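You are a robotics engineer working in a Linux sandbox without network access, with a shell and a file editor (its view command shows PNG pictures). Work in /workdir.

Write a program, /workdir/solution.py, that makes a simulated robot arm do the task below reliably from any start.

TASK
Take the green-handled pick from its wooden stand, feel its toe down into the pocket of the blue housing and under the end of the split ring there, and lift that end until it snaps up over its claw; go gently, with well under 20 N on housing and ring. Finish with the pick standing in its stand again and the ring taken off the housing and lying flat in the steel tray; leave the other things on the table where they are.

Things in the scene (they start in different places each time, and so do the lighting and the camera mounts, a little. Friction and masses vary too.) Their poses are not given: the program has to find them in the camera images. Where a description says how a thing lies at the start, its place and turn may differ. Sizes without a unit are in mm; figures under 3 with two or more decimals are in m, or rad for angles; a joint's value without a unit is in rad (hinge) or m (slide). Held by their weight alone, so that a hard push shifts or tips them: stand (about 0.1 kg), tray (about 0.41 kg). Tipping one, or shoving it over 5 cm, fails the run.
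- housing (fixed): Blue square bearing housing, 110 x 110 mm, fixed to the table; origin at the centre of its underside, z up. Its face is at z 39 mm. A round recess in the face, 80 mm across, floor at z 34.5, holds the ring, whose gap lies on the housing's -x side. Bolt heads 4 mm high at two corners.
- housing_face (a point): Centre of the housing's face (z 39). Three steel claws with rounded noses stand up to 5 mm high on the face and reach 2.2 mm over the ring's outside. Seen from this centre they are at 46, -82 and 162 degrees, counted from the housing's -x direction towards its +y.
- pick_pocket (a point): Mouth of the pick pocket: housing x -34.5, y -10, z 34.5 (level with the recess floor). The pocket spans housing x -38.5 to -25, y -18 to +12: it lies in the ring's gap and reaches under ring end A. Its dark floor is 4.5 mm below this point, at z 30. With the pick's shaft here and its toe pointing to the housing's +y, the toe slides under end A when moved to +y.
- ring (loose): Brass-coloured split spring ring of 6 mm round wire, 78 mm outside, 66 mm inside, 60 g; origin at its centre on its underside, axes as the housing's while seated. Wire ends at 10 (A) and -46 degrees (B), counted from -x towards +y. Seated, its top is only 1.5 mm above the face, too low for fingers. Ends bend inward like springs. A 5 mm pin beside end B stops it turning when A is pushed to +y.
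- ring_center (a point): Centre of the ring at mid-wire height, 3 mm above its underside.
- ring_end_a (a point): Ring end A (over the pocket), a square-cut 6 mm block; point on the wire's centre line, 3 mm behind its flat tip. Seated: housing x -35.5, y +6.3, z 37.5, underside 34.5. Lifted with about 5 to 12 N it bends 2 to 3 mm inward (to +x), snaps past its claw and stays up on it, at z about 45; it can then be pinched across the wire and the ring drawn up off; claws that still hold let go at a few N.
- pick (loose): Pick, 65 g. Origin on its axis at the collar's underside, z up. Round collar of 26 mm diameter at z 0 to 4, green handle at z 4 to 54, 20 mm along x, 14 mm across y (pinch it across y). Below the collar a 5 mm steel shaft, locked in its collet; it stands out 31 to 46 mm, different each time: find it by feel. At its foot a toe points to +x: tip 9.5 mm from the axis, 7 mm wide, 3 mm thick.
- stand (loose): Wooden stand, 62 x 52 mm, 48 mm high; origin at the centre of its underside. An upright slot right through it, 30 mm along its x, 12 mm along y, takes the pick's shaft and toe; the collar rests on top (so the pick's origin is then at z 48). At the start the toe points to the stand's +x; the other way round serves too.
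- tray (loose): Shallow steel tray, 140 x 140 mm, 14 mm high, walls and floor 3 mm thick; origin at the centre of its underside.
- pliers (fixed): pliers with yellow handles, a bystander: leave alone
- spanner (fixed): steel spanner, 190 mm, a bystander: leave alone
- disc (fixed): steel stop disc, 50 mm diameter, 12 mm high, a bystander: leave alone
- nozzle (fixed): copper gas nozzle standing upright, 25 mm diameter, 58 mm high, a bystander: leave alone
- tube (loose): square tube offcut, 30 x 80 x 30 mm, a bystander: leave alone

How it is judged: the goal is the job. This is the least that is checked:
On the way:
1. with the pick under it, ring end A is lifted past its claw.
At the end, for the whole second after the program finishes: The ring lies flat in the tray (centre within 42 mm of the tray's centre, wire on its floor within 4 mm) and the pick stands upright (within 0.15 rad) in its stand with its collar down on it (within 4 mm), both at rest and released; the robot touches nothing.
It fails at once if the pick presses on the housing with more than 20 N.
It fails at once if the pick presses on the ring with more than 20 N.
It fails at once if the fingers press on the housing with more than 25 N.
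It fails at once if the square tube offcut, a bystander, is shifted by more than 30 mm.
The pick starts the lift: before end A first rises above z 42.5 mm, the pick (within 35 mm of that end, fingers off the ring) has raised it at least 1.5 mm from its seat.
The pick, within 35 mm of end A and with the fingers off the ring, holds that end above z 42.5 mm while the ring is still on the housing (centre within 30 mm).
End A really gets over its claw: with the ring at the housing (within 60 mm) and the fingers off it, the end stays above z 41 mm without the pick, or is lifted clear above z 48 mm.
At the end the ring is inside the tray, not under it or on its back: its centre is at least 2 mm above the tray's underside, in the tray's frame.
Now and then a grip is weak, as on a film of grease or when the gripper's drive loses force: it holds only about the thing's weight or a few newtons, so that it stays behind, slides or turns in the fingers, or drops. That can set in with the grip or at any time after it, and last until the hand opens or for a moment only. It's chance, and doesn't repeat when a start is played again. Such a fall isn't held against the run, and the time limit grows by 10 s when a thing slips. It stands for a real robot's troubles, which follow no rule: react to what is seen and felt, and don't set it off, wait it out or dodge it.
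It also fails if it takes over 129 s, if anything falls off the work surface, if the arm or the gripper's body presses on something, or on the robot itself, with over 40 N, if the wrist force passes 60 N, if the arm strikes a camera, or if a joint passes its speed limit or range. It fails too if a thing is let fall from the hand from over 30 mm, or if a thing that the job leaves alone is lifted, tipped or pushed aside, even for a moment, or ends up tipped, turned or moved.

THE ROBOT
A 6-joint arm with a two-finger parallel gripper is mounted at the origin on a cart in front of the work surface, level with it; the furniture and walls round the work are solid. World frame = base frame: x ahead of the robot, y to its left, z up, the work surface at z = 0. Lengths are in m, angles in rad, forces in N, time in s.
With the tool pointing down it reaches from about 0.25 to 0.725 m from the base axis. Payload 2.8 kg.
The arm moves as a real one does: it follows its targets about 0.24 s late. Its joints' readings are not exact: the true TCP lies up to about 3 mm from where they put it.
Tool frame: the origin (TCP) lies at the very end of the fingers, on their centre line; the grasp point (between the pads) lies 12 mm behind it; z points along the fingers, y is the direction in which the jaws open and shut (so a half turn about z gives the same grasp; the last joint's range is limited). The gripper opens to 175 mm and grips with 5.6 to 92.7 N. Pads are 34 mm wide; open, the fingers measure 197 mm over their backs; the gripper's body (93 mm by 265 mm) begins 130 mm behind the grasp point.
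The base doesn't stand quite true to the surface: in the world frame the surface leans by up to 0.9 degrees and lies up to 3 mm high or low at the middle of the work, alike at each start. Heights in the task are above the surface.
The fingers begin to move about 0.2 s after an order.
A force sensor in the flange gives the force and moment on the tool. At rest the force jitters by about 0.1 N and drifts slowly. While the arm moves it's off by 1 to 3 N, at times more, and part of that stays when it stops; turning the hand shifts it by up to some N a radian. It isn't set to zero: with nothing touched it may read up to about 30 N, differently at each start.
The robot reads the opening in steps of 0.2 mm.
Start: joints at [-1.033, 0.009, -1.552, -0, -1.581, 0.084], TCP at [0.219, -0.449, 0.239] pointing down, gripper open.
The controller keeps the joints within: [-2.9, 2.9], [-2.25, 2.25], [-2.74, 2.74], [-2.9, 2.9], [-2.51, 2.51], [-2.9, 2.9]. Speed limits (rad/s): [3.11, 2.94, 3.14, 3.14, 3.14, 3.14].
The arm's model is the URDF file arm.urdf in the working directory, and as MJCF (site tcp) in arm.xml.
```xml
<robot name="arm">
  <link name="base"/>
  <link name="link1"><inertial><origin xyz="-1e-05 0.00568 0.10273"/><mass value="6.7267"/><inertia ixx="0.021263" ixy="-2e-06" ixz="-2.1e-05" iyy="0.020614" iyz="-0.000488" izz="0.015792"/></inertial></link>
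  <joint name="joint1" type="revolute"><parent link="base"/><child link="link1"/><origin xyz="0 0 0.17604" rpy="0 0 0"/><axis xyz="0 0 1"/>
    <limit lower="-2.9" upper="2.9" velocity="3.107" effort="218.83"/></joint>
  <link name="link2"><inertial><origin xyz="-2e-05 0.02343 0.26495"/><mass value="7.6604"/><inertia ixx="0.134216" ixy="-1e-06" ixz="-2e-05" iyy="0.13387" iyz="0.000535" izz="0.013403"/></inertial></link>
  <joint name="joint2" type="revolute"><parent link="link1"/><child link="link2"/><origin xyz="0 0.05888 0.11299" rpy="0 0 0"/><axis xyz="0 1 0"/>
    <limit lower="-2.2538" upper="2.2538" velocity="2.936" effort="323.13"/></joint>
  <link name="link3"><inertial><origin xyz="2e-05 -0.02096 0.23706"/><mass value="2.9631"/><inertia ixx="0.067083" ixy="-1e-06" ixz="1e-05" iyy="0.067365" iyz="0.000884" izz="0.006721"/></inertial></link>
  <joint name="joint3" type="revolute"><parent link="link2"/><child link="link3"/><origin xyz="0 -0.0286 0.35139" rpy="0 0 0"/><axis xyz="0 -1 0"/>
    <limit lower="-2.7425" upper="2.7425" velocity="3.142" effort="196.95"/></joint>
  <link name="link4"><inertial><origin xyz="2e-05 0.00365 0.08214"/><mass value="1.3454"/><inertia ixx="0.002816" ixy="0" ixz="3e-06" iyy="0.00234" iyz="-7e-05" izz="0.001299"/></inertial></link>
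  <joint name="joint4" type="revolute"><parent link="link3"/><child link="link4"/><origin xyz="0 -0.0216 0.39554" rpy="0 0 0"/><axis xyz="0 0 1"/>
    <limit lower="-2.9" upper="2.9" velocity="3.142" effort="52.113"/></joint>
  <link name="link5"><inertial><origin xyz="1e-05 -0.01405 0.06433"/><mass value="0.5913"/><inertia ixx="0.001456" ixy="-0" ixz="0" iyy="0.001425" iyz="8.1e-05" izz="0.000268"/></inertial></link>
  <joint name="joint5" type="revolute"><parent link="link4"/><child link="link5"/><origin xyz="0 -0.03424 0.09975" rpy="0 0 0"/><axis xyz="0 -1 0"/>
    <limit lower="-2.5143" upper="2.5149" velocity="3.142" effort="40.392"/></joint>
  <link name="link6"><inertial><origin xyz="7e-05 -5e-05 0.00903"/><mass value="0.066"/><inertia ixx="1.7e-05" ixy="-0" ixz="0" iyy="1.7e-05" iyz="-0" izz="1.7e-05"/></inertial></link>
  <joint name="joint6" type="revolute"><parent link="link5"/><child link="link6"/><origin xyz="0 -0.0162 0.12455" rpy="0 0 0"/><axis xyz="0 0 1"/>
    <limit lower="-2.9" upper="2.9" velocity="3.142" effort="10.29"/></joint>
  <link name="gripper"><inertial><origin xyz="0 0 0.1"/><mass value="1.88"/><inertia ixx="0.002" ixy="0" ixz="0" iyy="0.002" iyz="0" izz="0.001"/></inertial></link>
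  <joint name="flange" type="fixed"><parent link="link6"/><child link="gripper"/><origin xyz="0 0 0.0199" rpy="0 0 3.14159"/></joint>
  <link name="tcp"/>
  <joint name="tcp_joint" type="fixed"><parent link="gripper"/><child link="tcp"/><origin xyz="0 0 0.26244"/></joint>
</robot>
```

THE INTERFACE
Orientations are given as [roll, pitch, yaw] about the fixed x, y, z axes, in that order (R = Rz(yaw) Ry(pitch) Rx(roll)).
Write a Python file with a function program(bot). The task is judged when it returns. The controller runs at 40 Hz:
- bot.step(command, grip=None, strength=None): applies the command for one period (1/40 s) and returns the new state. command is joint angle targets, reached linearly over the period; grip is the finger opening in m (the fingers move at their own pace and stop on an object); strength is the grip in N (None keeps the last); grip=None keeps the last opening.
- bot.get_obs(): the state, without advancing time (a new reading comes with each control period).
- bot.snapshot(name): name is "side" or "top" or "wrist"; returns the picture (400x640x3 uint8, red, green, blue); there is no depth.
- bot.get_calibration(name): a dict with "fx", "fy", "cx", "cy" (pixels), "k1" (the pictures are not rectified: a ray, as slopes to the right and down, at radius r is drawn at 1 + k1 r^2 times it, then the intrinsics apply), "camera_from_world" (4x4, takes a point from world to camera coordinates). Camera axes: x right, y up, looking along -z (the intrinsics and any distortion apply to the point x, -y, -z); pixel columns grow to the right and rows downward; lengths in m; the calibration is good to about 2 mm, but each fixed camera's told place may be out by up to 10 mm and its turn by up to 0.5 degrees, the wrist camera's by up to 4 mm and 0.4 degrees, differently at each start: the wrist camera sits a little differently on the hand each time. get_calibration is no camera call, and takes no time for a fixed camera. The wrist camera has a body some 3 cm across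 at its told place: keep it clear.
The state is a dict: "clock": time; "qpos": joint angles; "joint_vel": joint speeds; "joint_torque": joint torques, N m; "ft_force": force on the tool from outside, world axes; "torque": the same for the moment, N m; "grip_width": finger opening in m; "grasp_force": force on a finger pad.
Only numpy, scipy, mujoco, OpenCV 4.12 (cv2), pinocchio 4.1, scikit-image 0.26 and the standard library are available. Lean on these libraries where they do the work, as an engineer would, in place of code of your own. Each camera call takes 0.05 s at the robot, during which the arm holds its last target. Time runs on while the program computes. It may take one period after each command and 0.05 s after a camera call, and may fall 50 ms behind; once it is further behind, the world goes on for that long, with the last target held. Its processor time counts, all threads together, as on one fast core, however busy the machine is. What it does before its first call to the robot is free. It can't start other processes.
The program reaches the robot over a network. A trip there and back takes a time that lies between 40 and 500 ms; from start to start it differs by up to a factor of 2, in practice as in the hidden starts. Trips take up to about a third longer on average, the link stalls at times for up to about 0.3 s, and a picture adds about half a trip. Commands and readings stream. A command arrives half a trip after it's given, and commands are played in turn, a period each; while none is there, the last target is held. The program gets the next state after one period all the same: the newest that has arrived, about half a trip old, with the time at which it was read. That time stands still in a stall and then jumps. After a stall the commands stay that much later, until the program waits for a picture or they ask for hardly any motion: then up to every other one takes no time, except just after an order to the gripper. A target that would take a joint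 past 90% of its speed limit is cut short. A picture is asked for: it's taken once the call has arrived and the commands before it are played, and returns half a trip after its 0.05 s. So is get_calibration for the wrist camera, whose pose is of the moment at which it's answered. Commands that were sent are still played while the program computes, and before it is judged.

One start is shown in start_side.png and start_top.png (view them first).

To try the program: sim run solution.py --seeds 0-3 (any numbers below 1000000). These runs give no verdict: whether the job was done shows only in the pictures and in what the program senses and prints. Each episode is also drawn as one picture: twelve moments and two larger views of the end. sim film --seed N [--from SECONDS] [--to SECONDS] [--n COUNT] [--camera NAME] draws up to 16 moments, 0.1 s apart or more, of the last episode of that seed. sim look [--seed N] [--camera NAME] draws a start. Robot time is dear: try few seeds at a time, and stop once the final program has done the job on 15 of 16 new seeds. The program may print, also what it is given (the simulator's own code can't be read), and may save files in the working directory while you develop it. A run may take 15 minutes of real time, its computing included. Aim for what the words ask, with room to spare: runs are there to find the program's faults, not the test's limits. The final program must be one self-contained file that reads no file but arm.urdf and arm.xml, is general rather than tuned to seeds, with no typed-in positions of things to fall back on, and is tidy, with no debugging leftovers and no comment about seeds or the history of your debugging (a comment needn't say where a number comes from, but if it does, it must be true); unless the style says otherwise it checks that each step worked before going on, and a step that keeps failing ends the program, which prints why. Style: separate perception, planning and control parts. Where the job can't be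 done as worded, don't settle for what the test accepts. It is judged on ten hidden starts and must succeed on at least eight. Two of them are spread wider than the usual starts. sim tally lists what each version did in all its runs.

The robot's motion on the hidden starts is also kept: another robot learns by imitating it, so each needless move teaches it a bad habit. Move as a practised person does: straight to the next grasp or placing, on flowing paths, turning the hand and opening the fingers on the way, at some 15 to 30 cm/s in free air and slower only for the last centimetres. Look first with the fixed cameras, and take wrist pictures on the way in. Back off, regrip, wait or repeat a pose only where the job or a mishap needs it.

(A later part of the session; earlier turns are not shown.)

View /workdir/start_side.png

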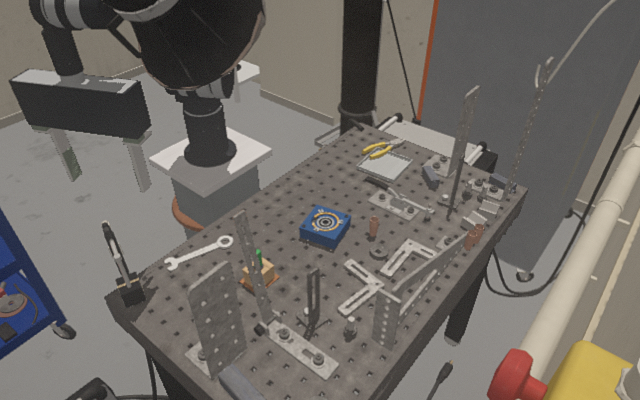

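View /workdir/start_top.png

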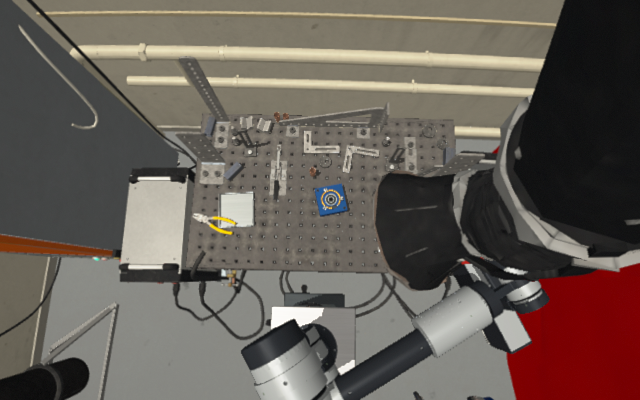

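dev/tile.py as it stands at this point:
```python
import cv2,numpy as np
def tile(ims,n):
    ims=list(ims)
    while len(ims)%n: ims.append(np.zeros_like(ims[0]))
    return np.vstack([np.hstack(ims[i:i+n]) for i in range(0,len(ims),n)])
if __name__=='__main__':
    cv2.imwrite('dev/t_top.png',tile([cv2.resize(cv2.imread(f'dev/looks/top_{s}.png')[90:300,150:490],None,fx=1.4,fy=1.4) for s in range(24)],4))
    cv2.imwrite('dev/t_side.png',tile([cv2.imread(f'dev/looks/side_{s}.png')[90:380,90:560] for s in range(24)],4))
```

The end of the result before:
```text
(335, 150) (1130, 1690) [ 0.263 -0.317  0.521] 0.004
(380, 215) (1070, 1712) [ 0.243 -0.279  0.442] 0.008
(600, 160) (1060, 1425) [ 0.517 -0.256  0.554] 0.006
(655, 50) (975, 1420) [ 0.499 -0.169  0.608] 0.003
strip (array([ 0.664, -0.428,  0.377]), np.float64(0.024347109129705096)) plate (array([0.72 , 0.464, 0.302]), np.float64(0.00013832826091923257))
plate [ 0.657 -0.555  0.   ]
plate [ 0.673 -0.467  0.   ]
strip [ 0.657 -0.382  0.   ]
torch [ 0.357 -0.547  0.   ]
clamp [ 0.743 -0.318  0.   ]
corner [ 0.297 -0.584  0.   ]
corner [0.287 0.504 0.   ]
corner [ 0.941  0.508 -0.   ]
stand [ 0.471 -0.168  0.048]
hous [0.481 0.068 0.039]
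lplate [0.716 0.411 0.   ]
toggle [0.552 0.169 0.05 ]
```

```bash
cd /workdir; cat > dev/lib0.py <<'E'
import numpy as np, pickle, time, mujoco, cv2
from scipy.spatial.transform import Rotation as Rot
np.set_printoptions(precision=4,suppress=True,linewidth=200)
M=mujoco.MjModel.from_xml_path('arm.xml');D=mujoco.MjData(M)
def fk(q):
    D.qpos[:]=q;mujoco.mj_kinematics(M,D);T=np.eye(4);T[:3,:3]=D.site_xmat[0].reshape(3,3);T[:3,3]=D.site_xpos[0];return T
def down(y): return Rot.from_euler('xyz',[np.pi,0,y]).as_matrix()
def ik(p,R,q):
    q=q.copy();J=np.zeros((6,6))
    for i in range(20):
        T=fk(q);e=np.r_[p-T[:3,3],Rot.from_matrix(R@T[:3,:3].T).as_rotvec()]
        if abs(e).max()<1e-6:break
        mujoco.mj_comPos(M,D);mujoco.mj_jacSite(M,D,J[:3],J[3:],0);q+=np.linalg.solve(J,e)
    return q
class A:
    def __init__(s,bot):
        s.b=bot;s.o=bot.get_obs();s.q=s.o['qpos'].copy();T=fk(s.q);s.p=T[:3,3];s.y=np.arctan2(T[1,0],T[0,0]);s.log=[];s.pics=[];s.g=None;s.st=None
    def step(s):
        s.q=ik(s.p,down(s.y),s.q);s.o=s.b.step(s.q,s.g,s.st);s.log.append((s.p.copy(),s.y,s.q.copy(),s.o))
    def go(s,p,y,T):
        p0,y0=s.p.copy(),s.y;n=int(T*40)
        for i in range(1,n+1):
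            t=i/n;u=t**3*(10-15*t+6*t*t);s.p=p0+(np.array(p)-p0)*u;s.y=y0+(y-y0)*u;s.step()
    def wait(s,T):
        for i in range(int(T*40)):s.step()
    def snap(s,n='wrist'):
        im=s.b.snapshot(n);o=s.b.get_obs();s.pics.append((n,im,s.b.get_calibration(n),o))
E
cat dev/lib0.py - > dev/p1.py <<'E'
def program(bot):
    a=A(bot);a.snap('side');a.snap('top')
    a.go([.42,-.17,.22],0,5);a.wait(.8);a.snap();a.snap('side')
    a.go([.471,-.168,.14],1.3,3);a.wait(.8);a.snap();a.g=.04;a.wait(2);a.snap();a.snap('side')
    a.g=0;a.wait(1);a.snap();a.g=.04
    a.go([.481,.04,.14],1.2,2);a.wait(.8);a.snap()
    a.go([.481,.02,.06],1.2,2);a.wait(.8);a.snap()
    a.go([.44,.068,.06],0,2);a.wait(.8);a.snap()
    a.go([.38,.3,.12],1.2,2);a.wait(.8);a.snap()
    pickle.dump((a.log,a.pics),open('dev/data/p1.pkl','wb'))
E
sim run dev/p1.py --seeds 0
```

```text
seed 0: ran (33.38 s, 0.1 s of it while the program computed)
  peaks (forces smoothed over 0.04 s; joint_speed as a share of its limit): {'wrist_N': 0.68, 'joint_speed': 0.34}
seed 0 drawn, picture: /workdir/pics/film_3_0.png
1 run
```

View /workdir/pics/film_3_0.png

```bash
cd /workdir; python -c "
import pickle,cv2,numpy as np
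from dev.tile import tile
l,p=pickle.load(open('dev/data/p1.pkl','rb'))
cv2.imwrite('dev/v.png',tile([x[1][...,::-1] for x in p[2:]],3))
"
```

View /workdir/dev/v.png

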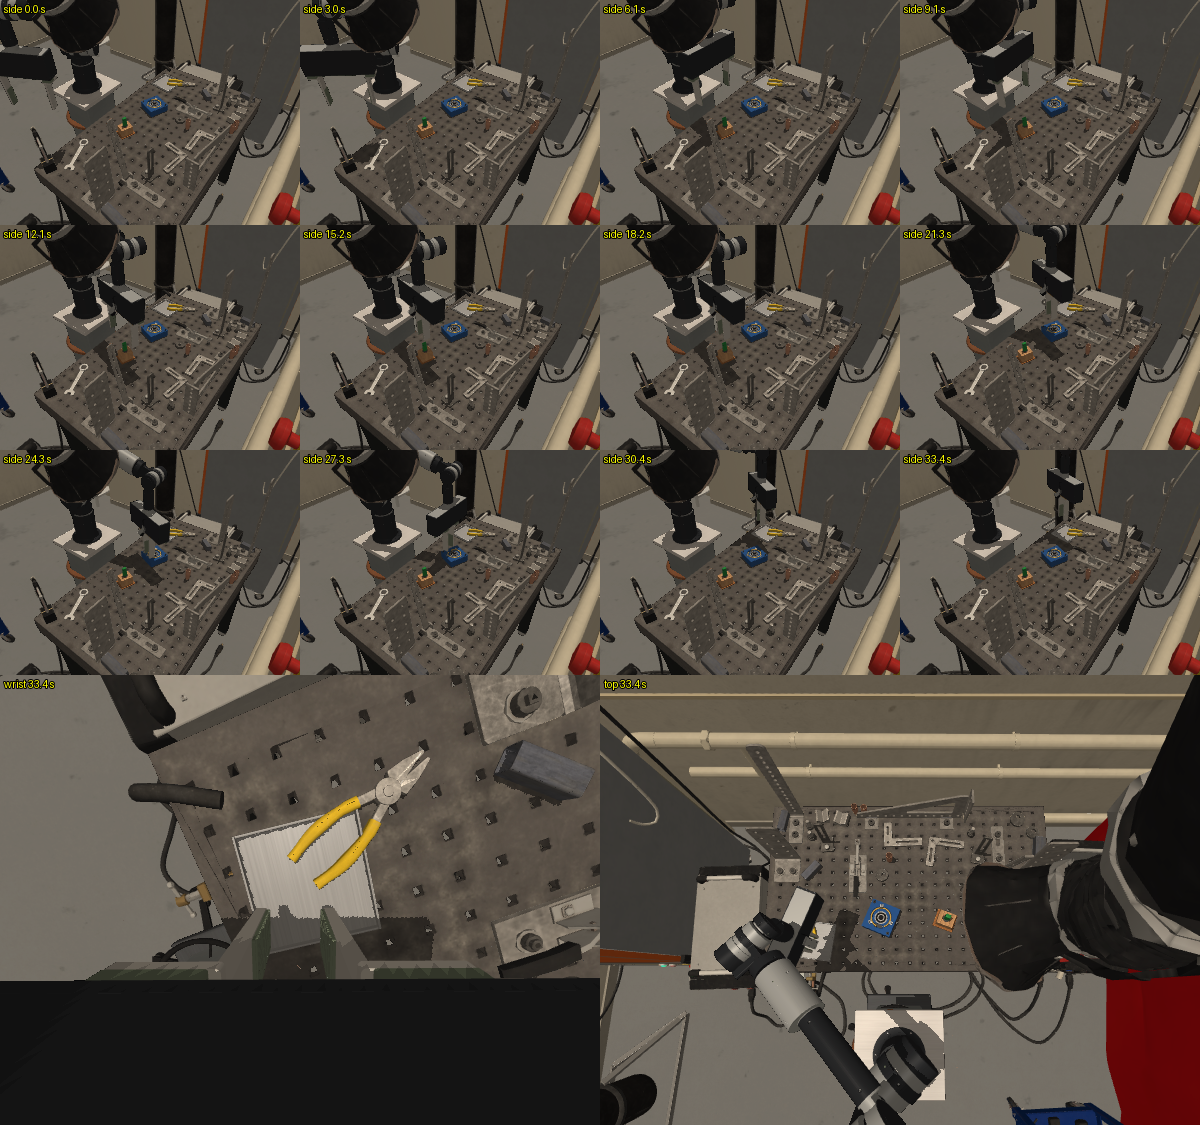

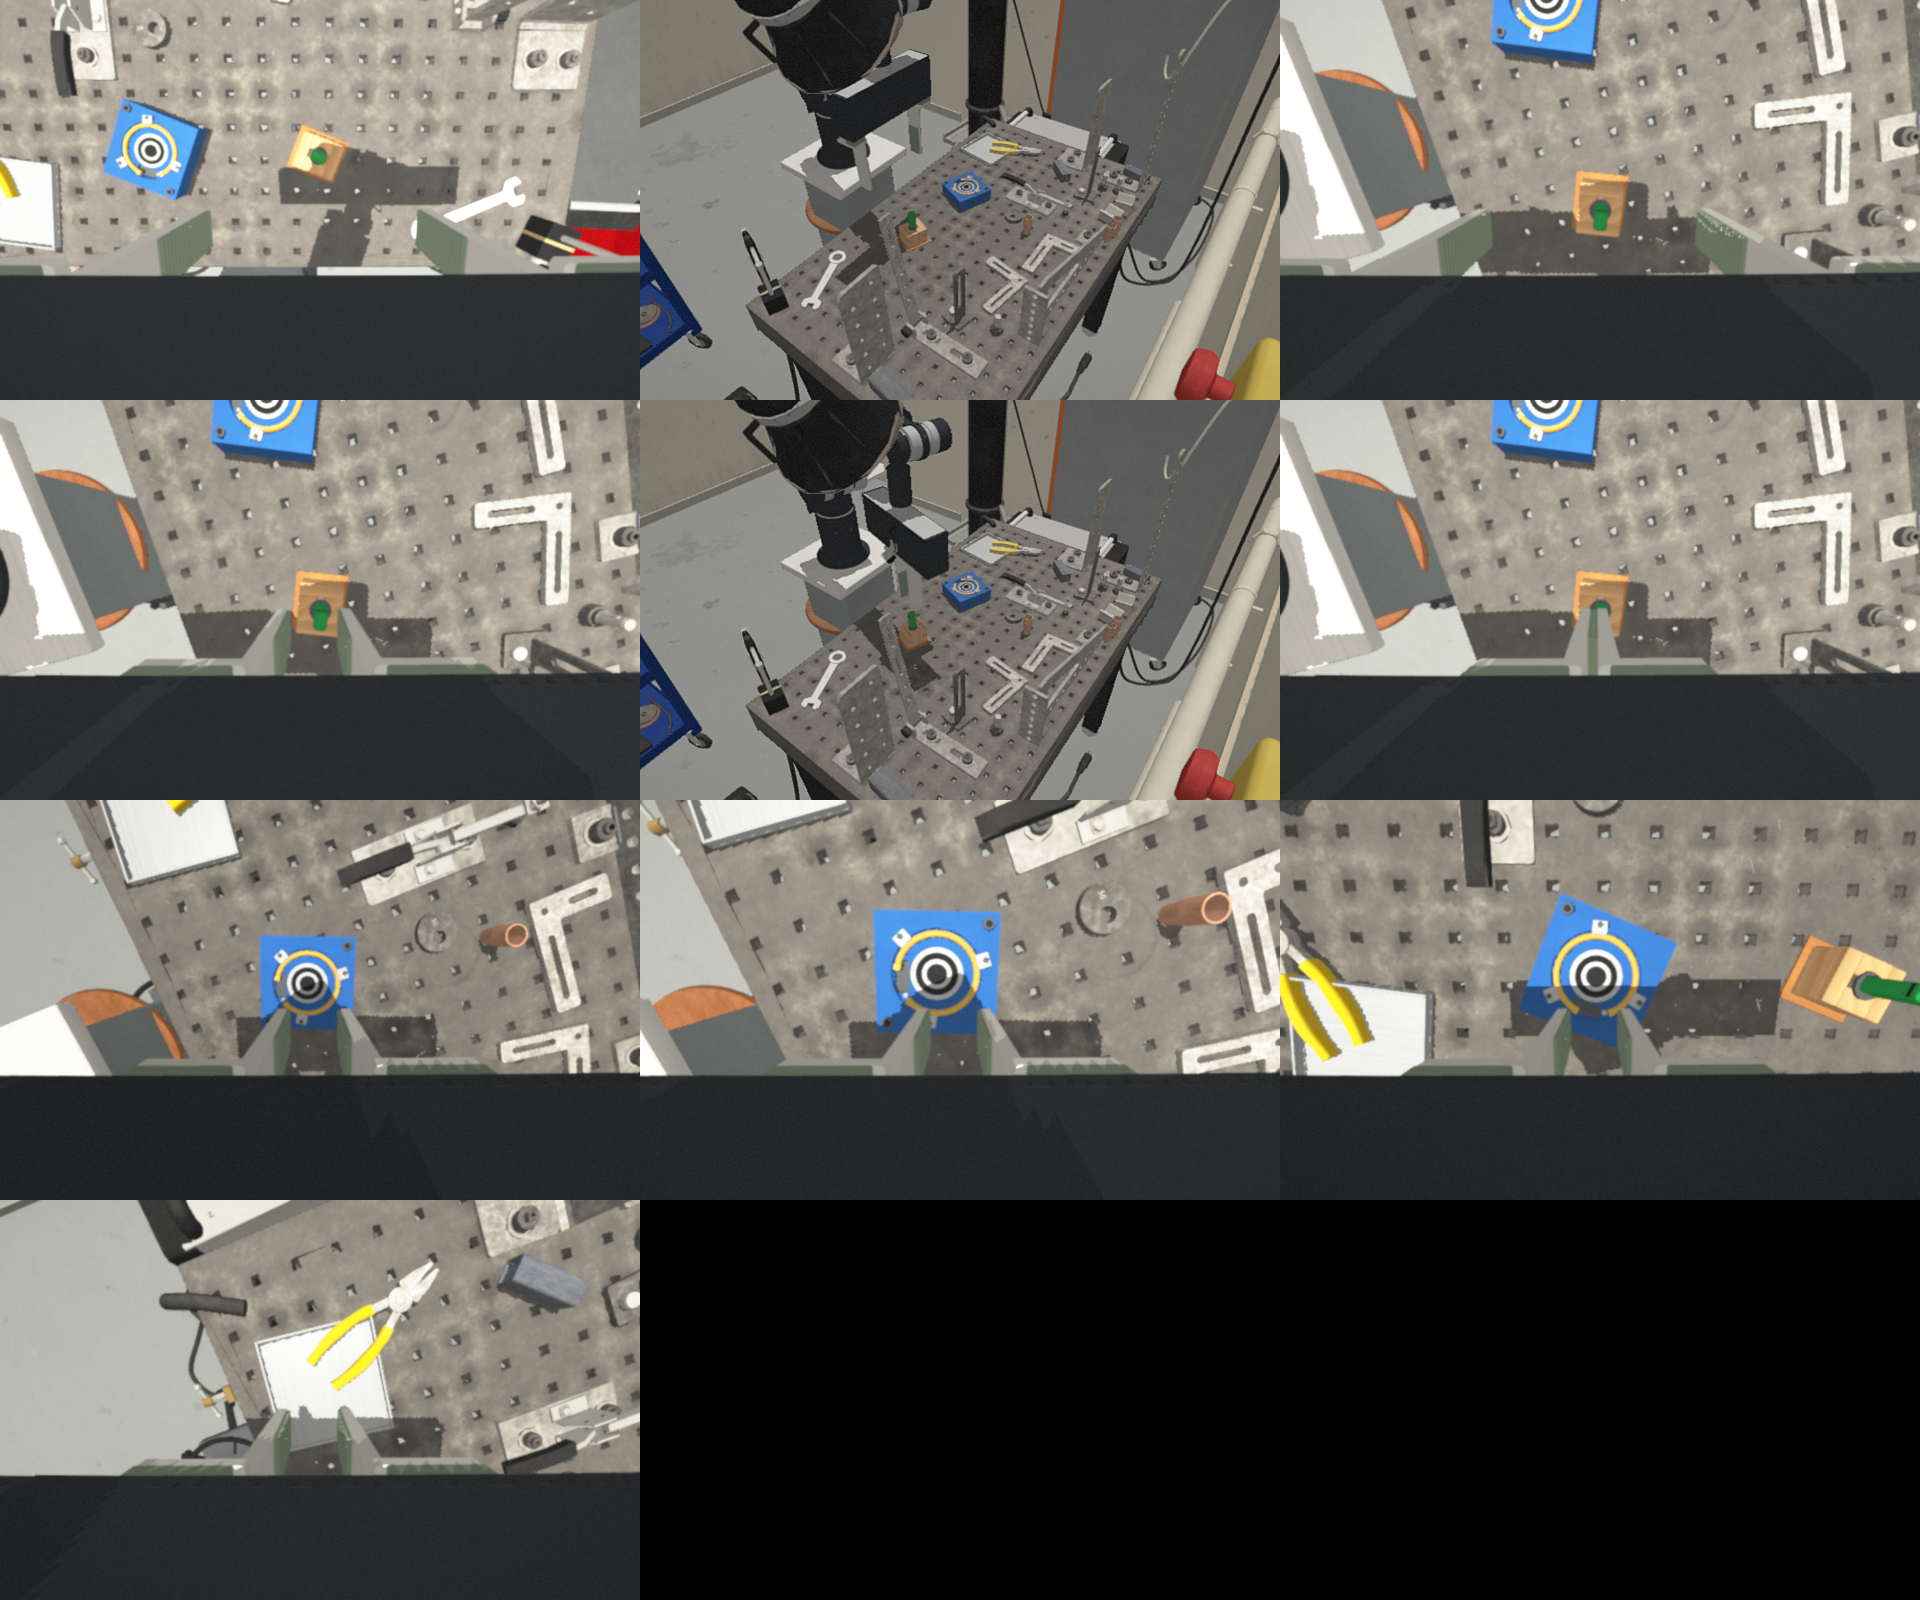

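```bash
cd /workdir; python -c "
import pickle,cv2,numpy as np
from dev.tile import tile
l,p=pickle.load(open('dev/data/p1.pkl','rb'))
def z(i,u,v,r=80): return cv2.resize(p[i][1][v-r:v+r,u-r:u+r,::-1],(640,640),interpolation=cv2.INTER_CUBIC)
cv2.imwrite('dev/v.png',tile([z(2,320,155,50),z(4,320,205,50),z(7,320,215,50),z(9,297,175),z(10,316,175),z(11,330,170,100)],3))
np.set_printoptions(precision=4,suppress=True,linewidth=200)
from dev.lib0 import fk
for x in l[::15][:40]: print(round(x[3]['clock'],2),x[0],fk(x[3]['qpos'])[:3,3],x[3]['joint_torque'].round(1),x[3]['ft_force'].round(1),x[3]['grip_width'])
"
```

View /workdir/dev/v.png

```text
0.82 [ 0.2192 -0.4493  0.2382] [ 0.2192 -0.4494  0.2383] [ -0.2 -26.2  31.5  -1.8   0.1   0.1] [  4.8   9.1 -15.5] 0.174995
1.18 [ 0.2201 -0.448   0.2382] [ 0.2192 -0.4493  0.2383] [ -0.  -26.5  30.9  -1.8   0.1   0. ] [  5.    8.9 -15.4] 0.174995
1.57 [ 0.225  -0.4412  0.2377] [ 0.2192 -0.4493  0.2383] [  8.4 -38.9  21.6  -1.8   0.7  -0.3] [  4.8   9.1 -15.5] 0.174995
1.92 [ 0.236  -0.426   0.2367] [ 0.2221 -0.4448  0.2381] [  8.2 -37.5  19.3  -2.    1.7  -0.3] [  5.    8.9 -15.5] 0.174995
2.28 [ 0.2533 -0.4019  0.2351] [ 0.2302 -0.434   0.2373] [  8.7 -37.3  19.1  -2.2   1.5  -0.3] [  3.9   9.4 -15.2] 0.174995
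2.71 [ 0.2761 -0.3701  0.2331] [ 0.2463 -0.4119  0.2359] [  8.4 -34.6  19.3  -2.2   1.5  -0.3] [  3.2   9.2 -16.1] 0.174995
3.08 [ 0.3027 -0.3331  0.2306] [ 0.2653 -0.3854  0.2341] [  9.3 -33.6  19.3  -2.4   1.5  -0.4] [  3.3   9.6 -15.2] 0.174995
3.41 [ 0.3309 -0.294   0.2281] [ 0.2869 -0.3557  0.2322] [  9.2 -31.4  19.6  -2.5   1.5  -0.3] [  0.9   8.6 -15.3] 0.174995
3.82 [ 0.358  -0.2563  0.2256] [ 0.3161 -0.3151  0.2295] [  8.9 -29.4  19.8  -2.6   1.5  -0.3] [  2.2   8.5 -15.5] 0.174995
4.19 [ 0.3817 -0.2232  0.2235] [ 0.3439 -0.2765  0.227 ] [  8.1 -28.4  19.8  -2.7   1.5  -0.3] [  0.3   7.4 -15.4] 0.174995
4.51 [ 0.4003 -0.1975  0.2218] [ 0.3657 -0.246   0.2252] [  7.5 -21.9  20.1  -2.8   1.5  -0.3] [ -0.4   7.6 -15.9] 0.174995
4.95 [ 0.4125 -0.1805  0.2207] [ 0.3902 -0.21    0.2217] [ 6.9 -9.2 32.3 -3.   1.5 -0.3] [ -1.1   7.5 -16. ] 0.174995
5.33 [ 0.4185 -0.1721  0.2201] [ 0.4065 -0.1887  0.2211] [ 6.5 -9.3 31.4 -3.1  1.5 -0.3] [ -1.7   7.1 -16.5] 0.174995
5.7 [ 0.42 -0.17  0.22] [ 0.4157 -0.1761  0.2204] [  6.4 -10.   31.3  -2.8   1.5  -0.3] [ -2.1   6.4 -15.6] 0.174995
6.08 [ 0.42 -0.17  0.22] [ 0.4194 -0.171   0.2201] [  6.6 -10.1  31.4  -2.5   1.5  -0.4] [ -1.9   7.  -15.9] 0.174995
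6.46 [ 0.42 -0.17  0.22] [ 0.4199 -0.1702  0.22  ] [ 7.2 -9.9 31.4 -2.3  1.5 -0.3] [ -1.9   6.4 -15.9] 0.174995
8.1 [ 0.4202 -0.17    0.2197] [ 0.42   -0.1701  0.22  ] [ 7.2 -9.9 31.4 -1.3  1.5 -0.3] [ -1.6   7.  -15.5] 0.174995
8.43 [ 0.423  -0.1699  0.2154] [ 0.42   -0.1701  0.22  ] [ 7.3 -9.2 31.3 -1.3  1.6 -0.3] [ -1.8   6.6 -15.9] 0.174995
8.86 [ 0.4301 -0.1696  0.2042] [ 0.422  -0.1701  0.2181] [ 7.3 -8.8 26.1 -0.9  1.5 -0.3] [ -2.5   6.4 -15.7] 0.174995
9.23 [ 0.4408 -0.1692  0.1875] [ 0.428  -0.1702  0.2109] [ 7.4 -9.  19.4 -0.9  1.6 -0.4] [ -3.1   5.9 -15.3] 0.174995
9.58 [ 0.4526 -0.1687  0.1689] [ 0.4366 -0.1698  0.1974] [  7.4 -10.2  19.5  -0.9   1.6  -0.4] [ -3.1   4.4 -14.8] 0.174995
9.97 [ 0.4627 -0.1683  0.153 ] [ 0.4478 -0.1694  0.1798] [  7.3 -11.9  19.5  -0.9   1.6  -0.4] [ -4.8   2.5 -16. ] 0.174995
10.34 [ 0.4689 -0.1681  0.1432] [ 0.4587 -0.1689  0.1626] [  7.1 -14.4  20.   -0.9   1.5  -0.4] [ -3.3   0.4 -15.6] 0.174995
10.73 [ 0.4709 -0.168   0.1401] [ 0.4667 -0.1684  0.1482] [  7.1 -16.4  23.9  -0.9   1.5  -0.3] [ -2.3  -1.  -15.3] 0.174995
11.1 [ 0.471 -0.168  0.14 ] [ 0.4702 -0.1681  0.1415] [  7.1 -17.   25.2  -0.7   1.4  -0.3] [ -2.1  -1.9 -15.4] 0.174995
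11.48 [ 0.471 -0.168  0.14 ] [ 0.4709 -0.1681  0.1402] [  7.1 -16.2  25.3  -0.5   1.5  -0.3] [ -2.4  -1.2 -15.7] 0.174995
12.63 [ 0.471 -0.168  0.14 ] [ 0.471  -0.1681  0.14  ] [  7.2 -16.1  25.4   0.2   1.5  -0.3] [ -2.3  -1.2 -15.1] 0.174995
13.03 [ 0.471 -0.168  0.14 ] [ 0.471  -0.1681  0.14  ] [  7.2 -16.1  25.3   0.5   1.5  -0.4] [ -2.2  -1.5 -15.6] 0.17081
13.4 [ 0.471 -0.168  0.14 ] [ 0.471  -0.1681  0.14  ] [  7.2 -16.2  25.4   0.7   1.5  -0.3] [ -2.3  -1.3 -15.5] 0.0806
13.78 [ 0.471 -0.168  0.14 ] [ 0.471  -0.1681  0.14  ] [  7.2 -16.1  25.3   0.7   1.5  -0.2] [ -2.3  -1.2 -15.4] 0.03999
14.14 [ 0.471 -0.168  0.14 ] [ 0.471  -0.1681  0.14  ] [  7.1 -16.2  25.4   0.7   1.5  -0.3] [ -2.1  -1.3 -15.8] 0.03999
15.82 [ 0.471 -0.168  0.14 ] [ 0.471  -0.1681  0.14  ] [  7.2 -16.1  25.4   0.7   1.5  -0.3] [ -2.3  -1.5 -15.2] 0.03999
16.18 [ 0.471 -0.168  0.14 ] [ 0.471  -0.1681  0.14  ] [  7.1 -16.1  25.4   0.6   1.5  -0.3] [ -2.4  -1.4 -15.4] 0.03999
16.57 [ 0.471 -0.168  0.14 ] [ 0.471  -0.1681  0.14  ] [  7.2 -16.1  25.3   0.7   1.5  -0.3] [ -2.1  -1.  -15.3] 0.000465
17.64 [ 0.4711 -0.1668  0.14  ] [ 0.471  -0.1681  0.14  ] [  7.2 -16.1  25.4   0.6   1.5  -0.3] [ -2.1  -1.4 -15.3] 0.000465
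18.04 [ 0.4723 -0.1406  0.14  ] [ 0.471  -0.1681  0.14  ] [  8.  -17.3  24.7   0.7   1.5  -0.2] [ -2.2  -1.3 -15.4] 0.010695
18.38 [ 0.4753 -0.0786  0.14  ] [ 0.4713 -0.1601  0.1387] [ 11.8 -43.   18.7   0.5   1.6   0.3] [ -1.7  -1.9 -14.9] 0.03999
18.79 [ 0.4786 -0.0089  0.14  ] [ 0.474  -0.1146  0.14  ] [ 12.2 -36.4  18.9   0.4   1.5   0.3] [ -1.5  -1.9 -14.8] 0.03999
19.18 [0.4807 0.0331 0.14  ] [ 0.4776 -0.0466  0.1401] [  8.2 -32.9  19.7   0.4   1.4   0.4] [ -2.7  -0.7 -15.2] 0.03999
19.57 [0.481 0.04  0.14 ] [0.4791 0.0145 0.1401] [  3.8 -10.7  32.    0.4   1.4   0.3] [ -1.8  -1.1 -15.4] 0.03999
```

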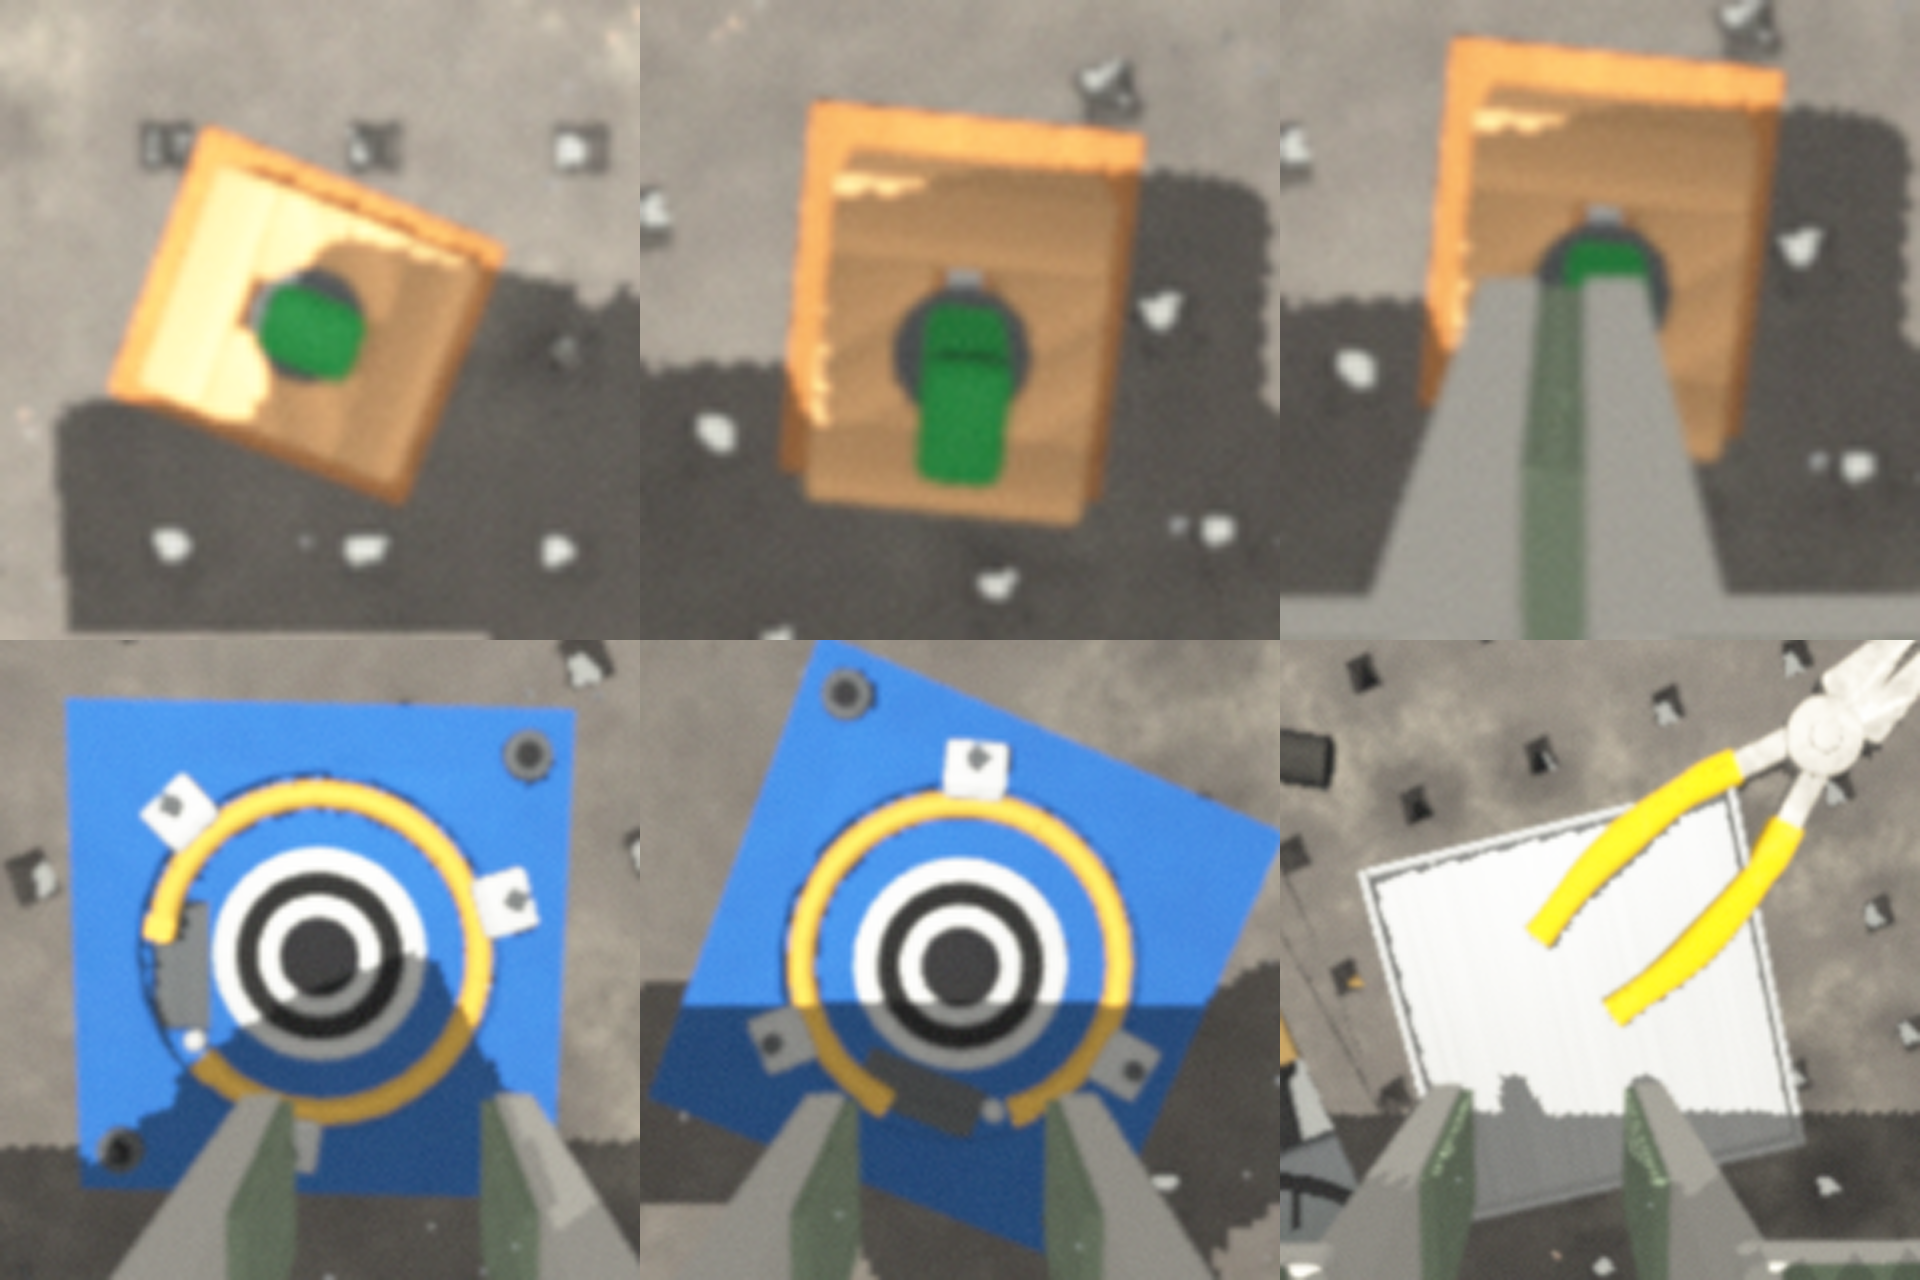

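```bash
cd /workdir; for s in $(seq 0 23); do p=$(sim look --seed $s --camera wrist | sed 's/picture: //'); mv $p dev/looks/wrist_$s.png; done; python -c "
import cv2,numpy as np
from dev.tile import tile
o=[]
for s in [0,1,4,17,20,23]:
    im=cv2.imread(f'dev/looks/wrist_{s}.png')
    c=np.hstack([im[195:285,140:230],im[195:285,400:490]])
    f=c.astype(np.float32);g=(f[...,1]-(f[...,0]+f[...,2])/2)/(f.mean(2)+10)
    g=cv2.cvtColor(np.clip(g*800+50,0,255).astype(np.uint8),cv2.COLOR_GRAY2BGR)
    o+= [cv2.resize(x,None,fx=5,fy=5,interpolation=cv2.INTER_CUBIC) for x in (c,g)]
cv2.imwrite('dev/v.png',tile(o[:8],2))
cv2.imwrite('dev/v2.png',tile([cv2.imread(f'dev/looks/wrist_{s}.png')[:290] for s in range(12)],3))
"
```

View /workdir/dev/v.png

View /workdir/dev/v2.png

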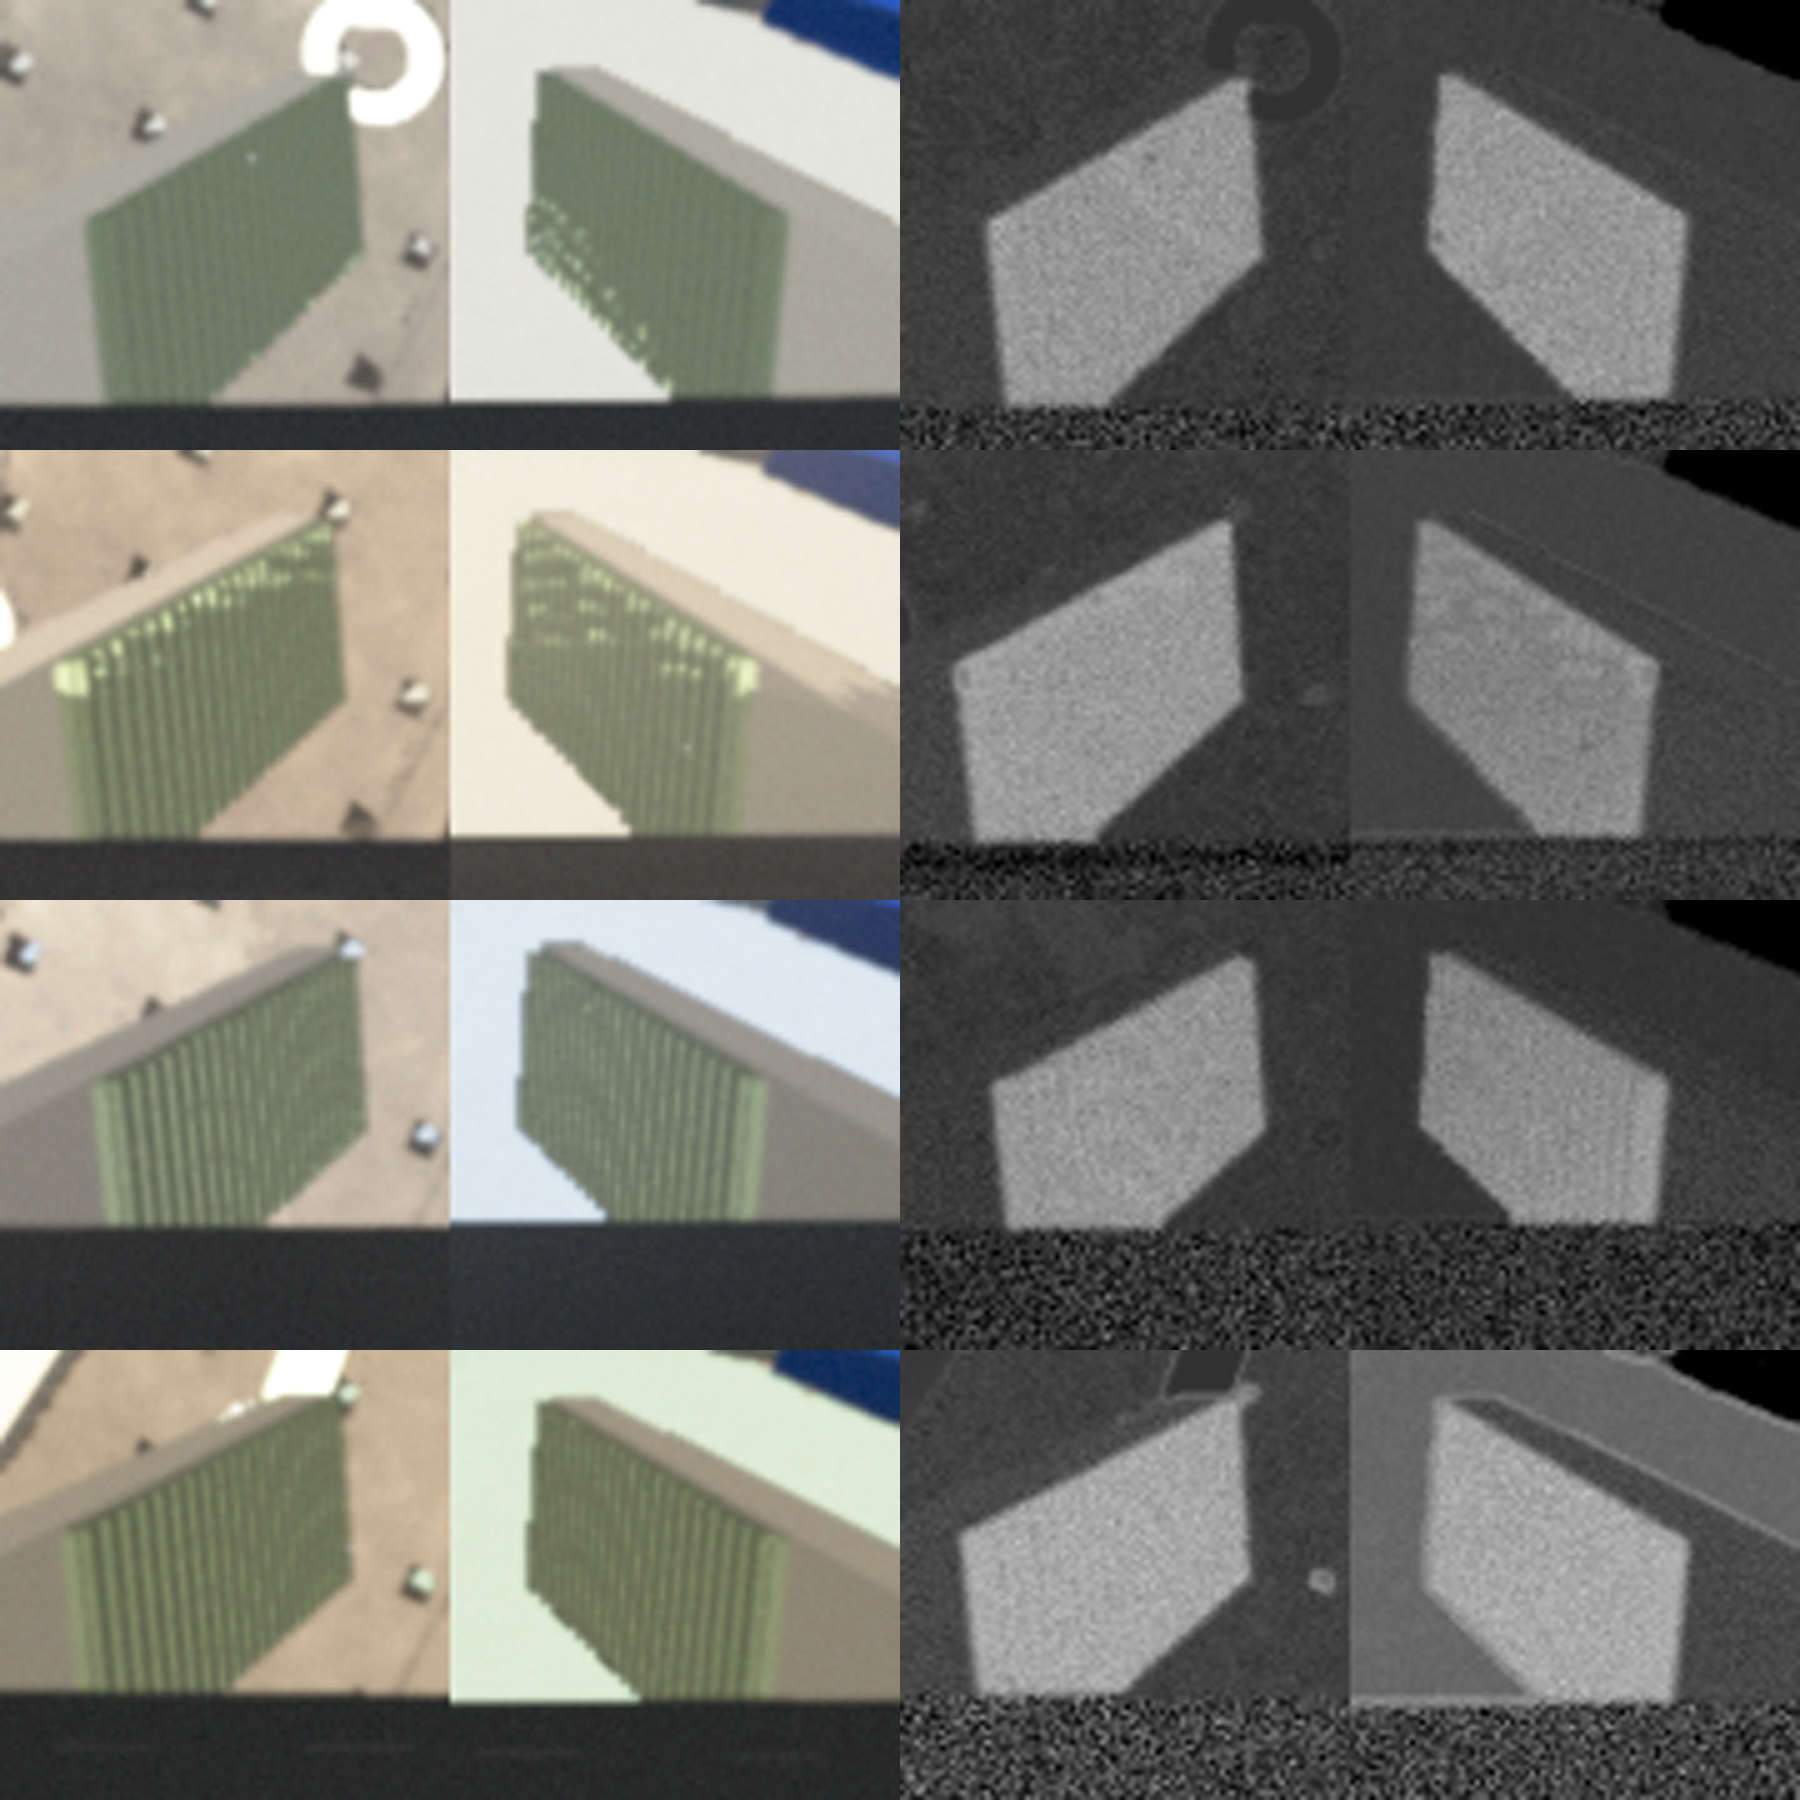

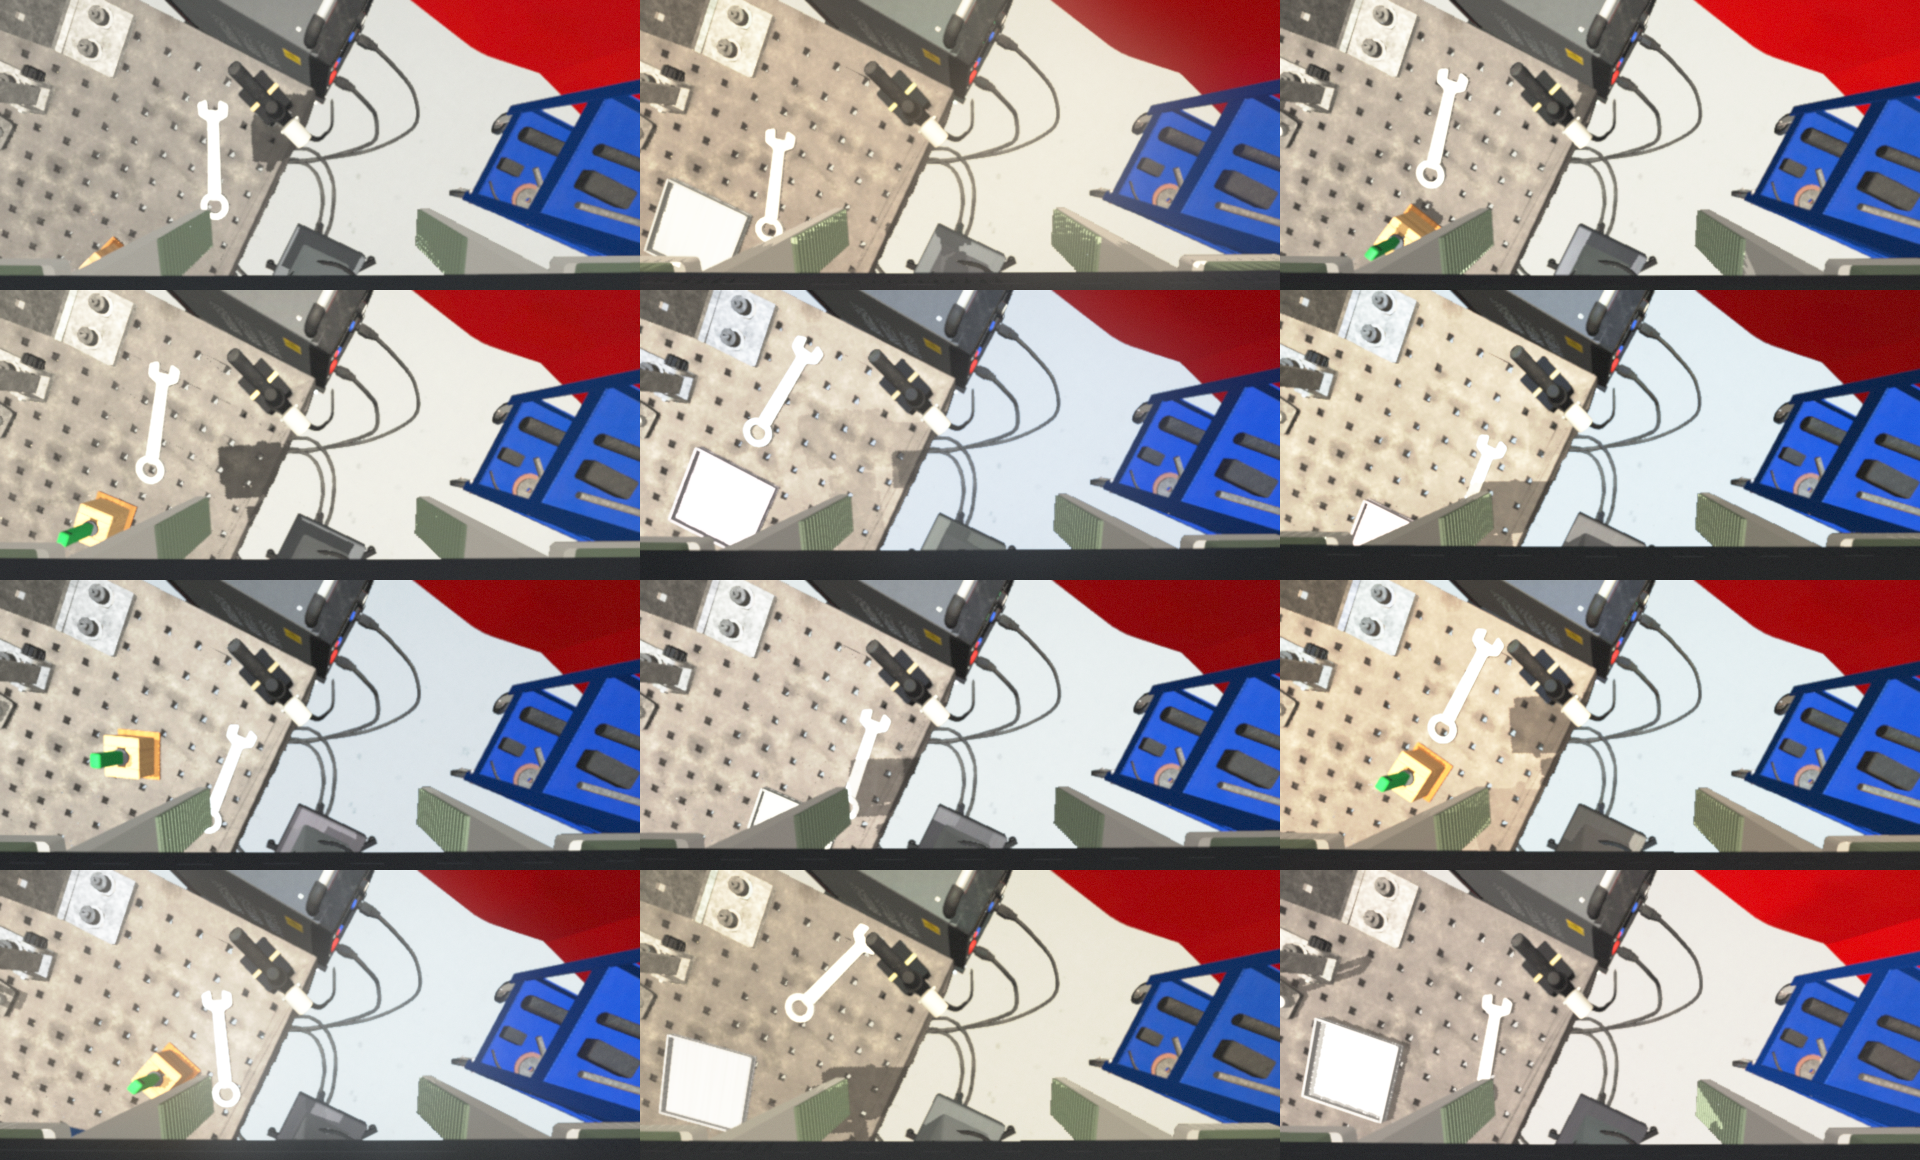

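```bash
cd /workdir; mkdir -p dev/starts; cat > dev/p2.py <<'E'
import pickle,time
def program(bot):
    o=bot.get_obs();d={n:(bot.snapshot(n),bot.get_calibration(n)) for n in ['side','top','wrist']};d['obs']=o
    k=f"{abs(o['ft_force'][0]):.4f}";print(k)
    pickle.dump(d,open(f'dev/starts/{k}.pkl','wb'))
E
sim run dev/p2.py --seeds 0-23 > dev/o.txt; python - <<'E'
import re,os
t=open('/workdir/dev/o.txt').read()
for s,d,k in re.findall(r'seed (\d+): ran \(([\d.]+).*?printed:\s+([\d.]+)',t,re.S):
    os.rename(f'/workdir/dev/starts/{k}.pkl',f'/workdir/dev/starts/s{s}.pkl');print(s,d,end='; ')
E
rm pics/film*
```

```text
0 2.97; 1 2.68; 2 2.9; 3 3.34; 4 2.76; 5 3.38; 6 3.48; 7 3.78; 8 3.41; 9 3.03; 10 3.31; 11 3.67; 12 2.84; 13 3.29; 14 2.67; 15 2.84; 16 2.71; 17 2.68; 18 2.92; 19 3.43; 20 3.21; 21 3.15; 22 2.81; 23 3.43;
```

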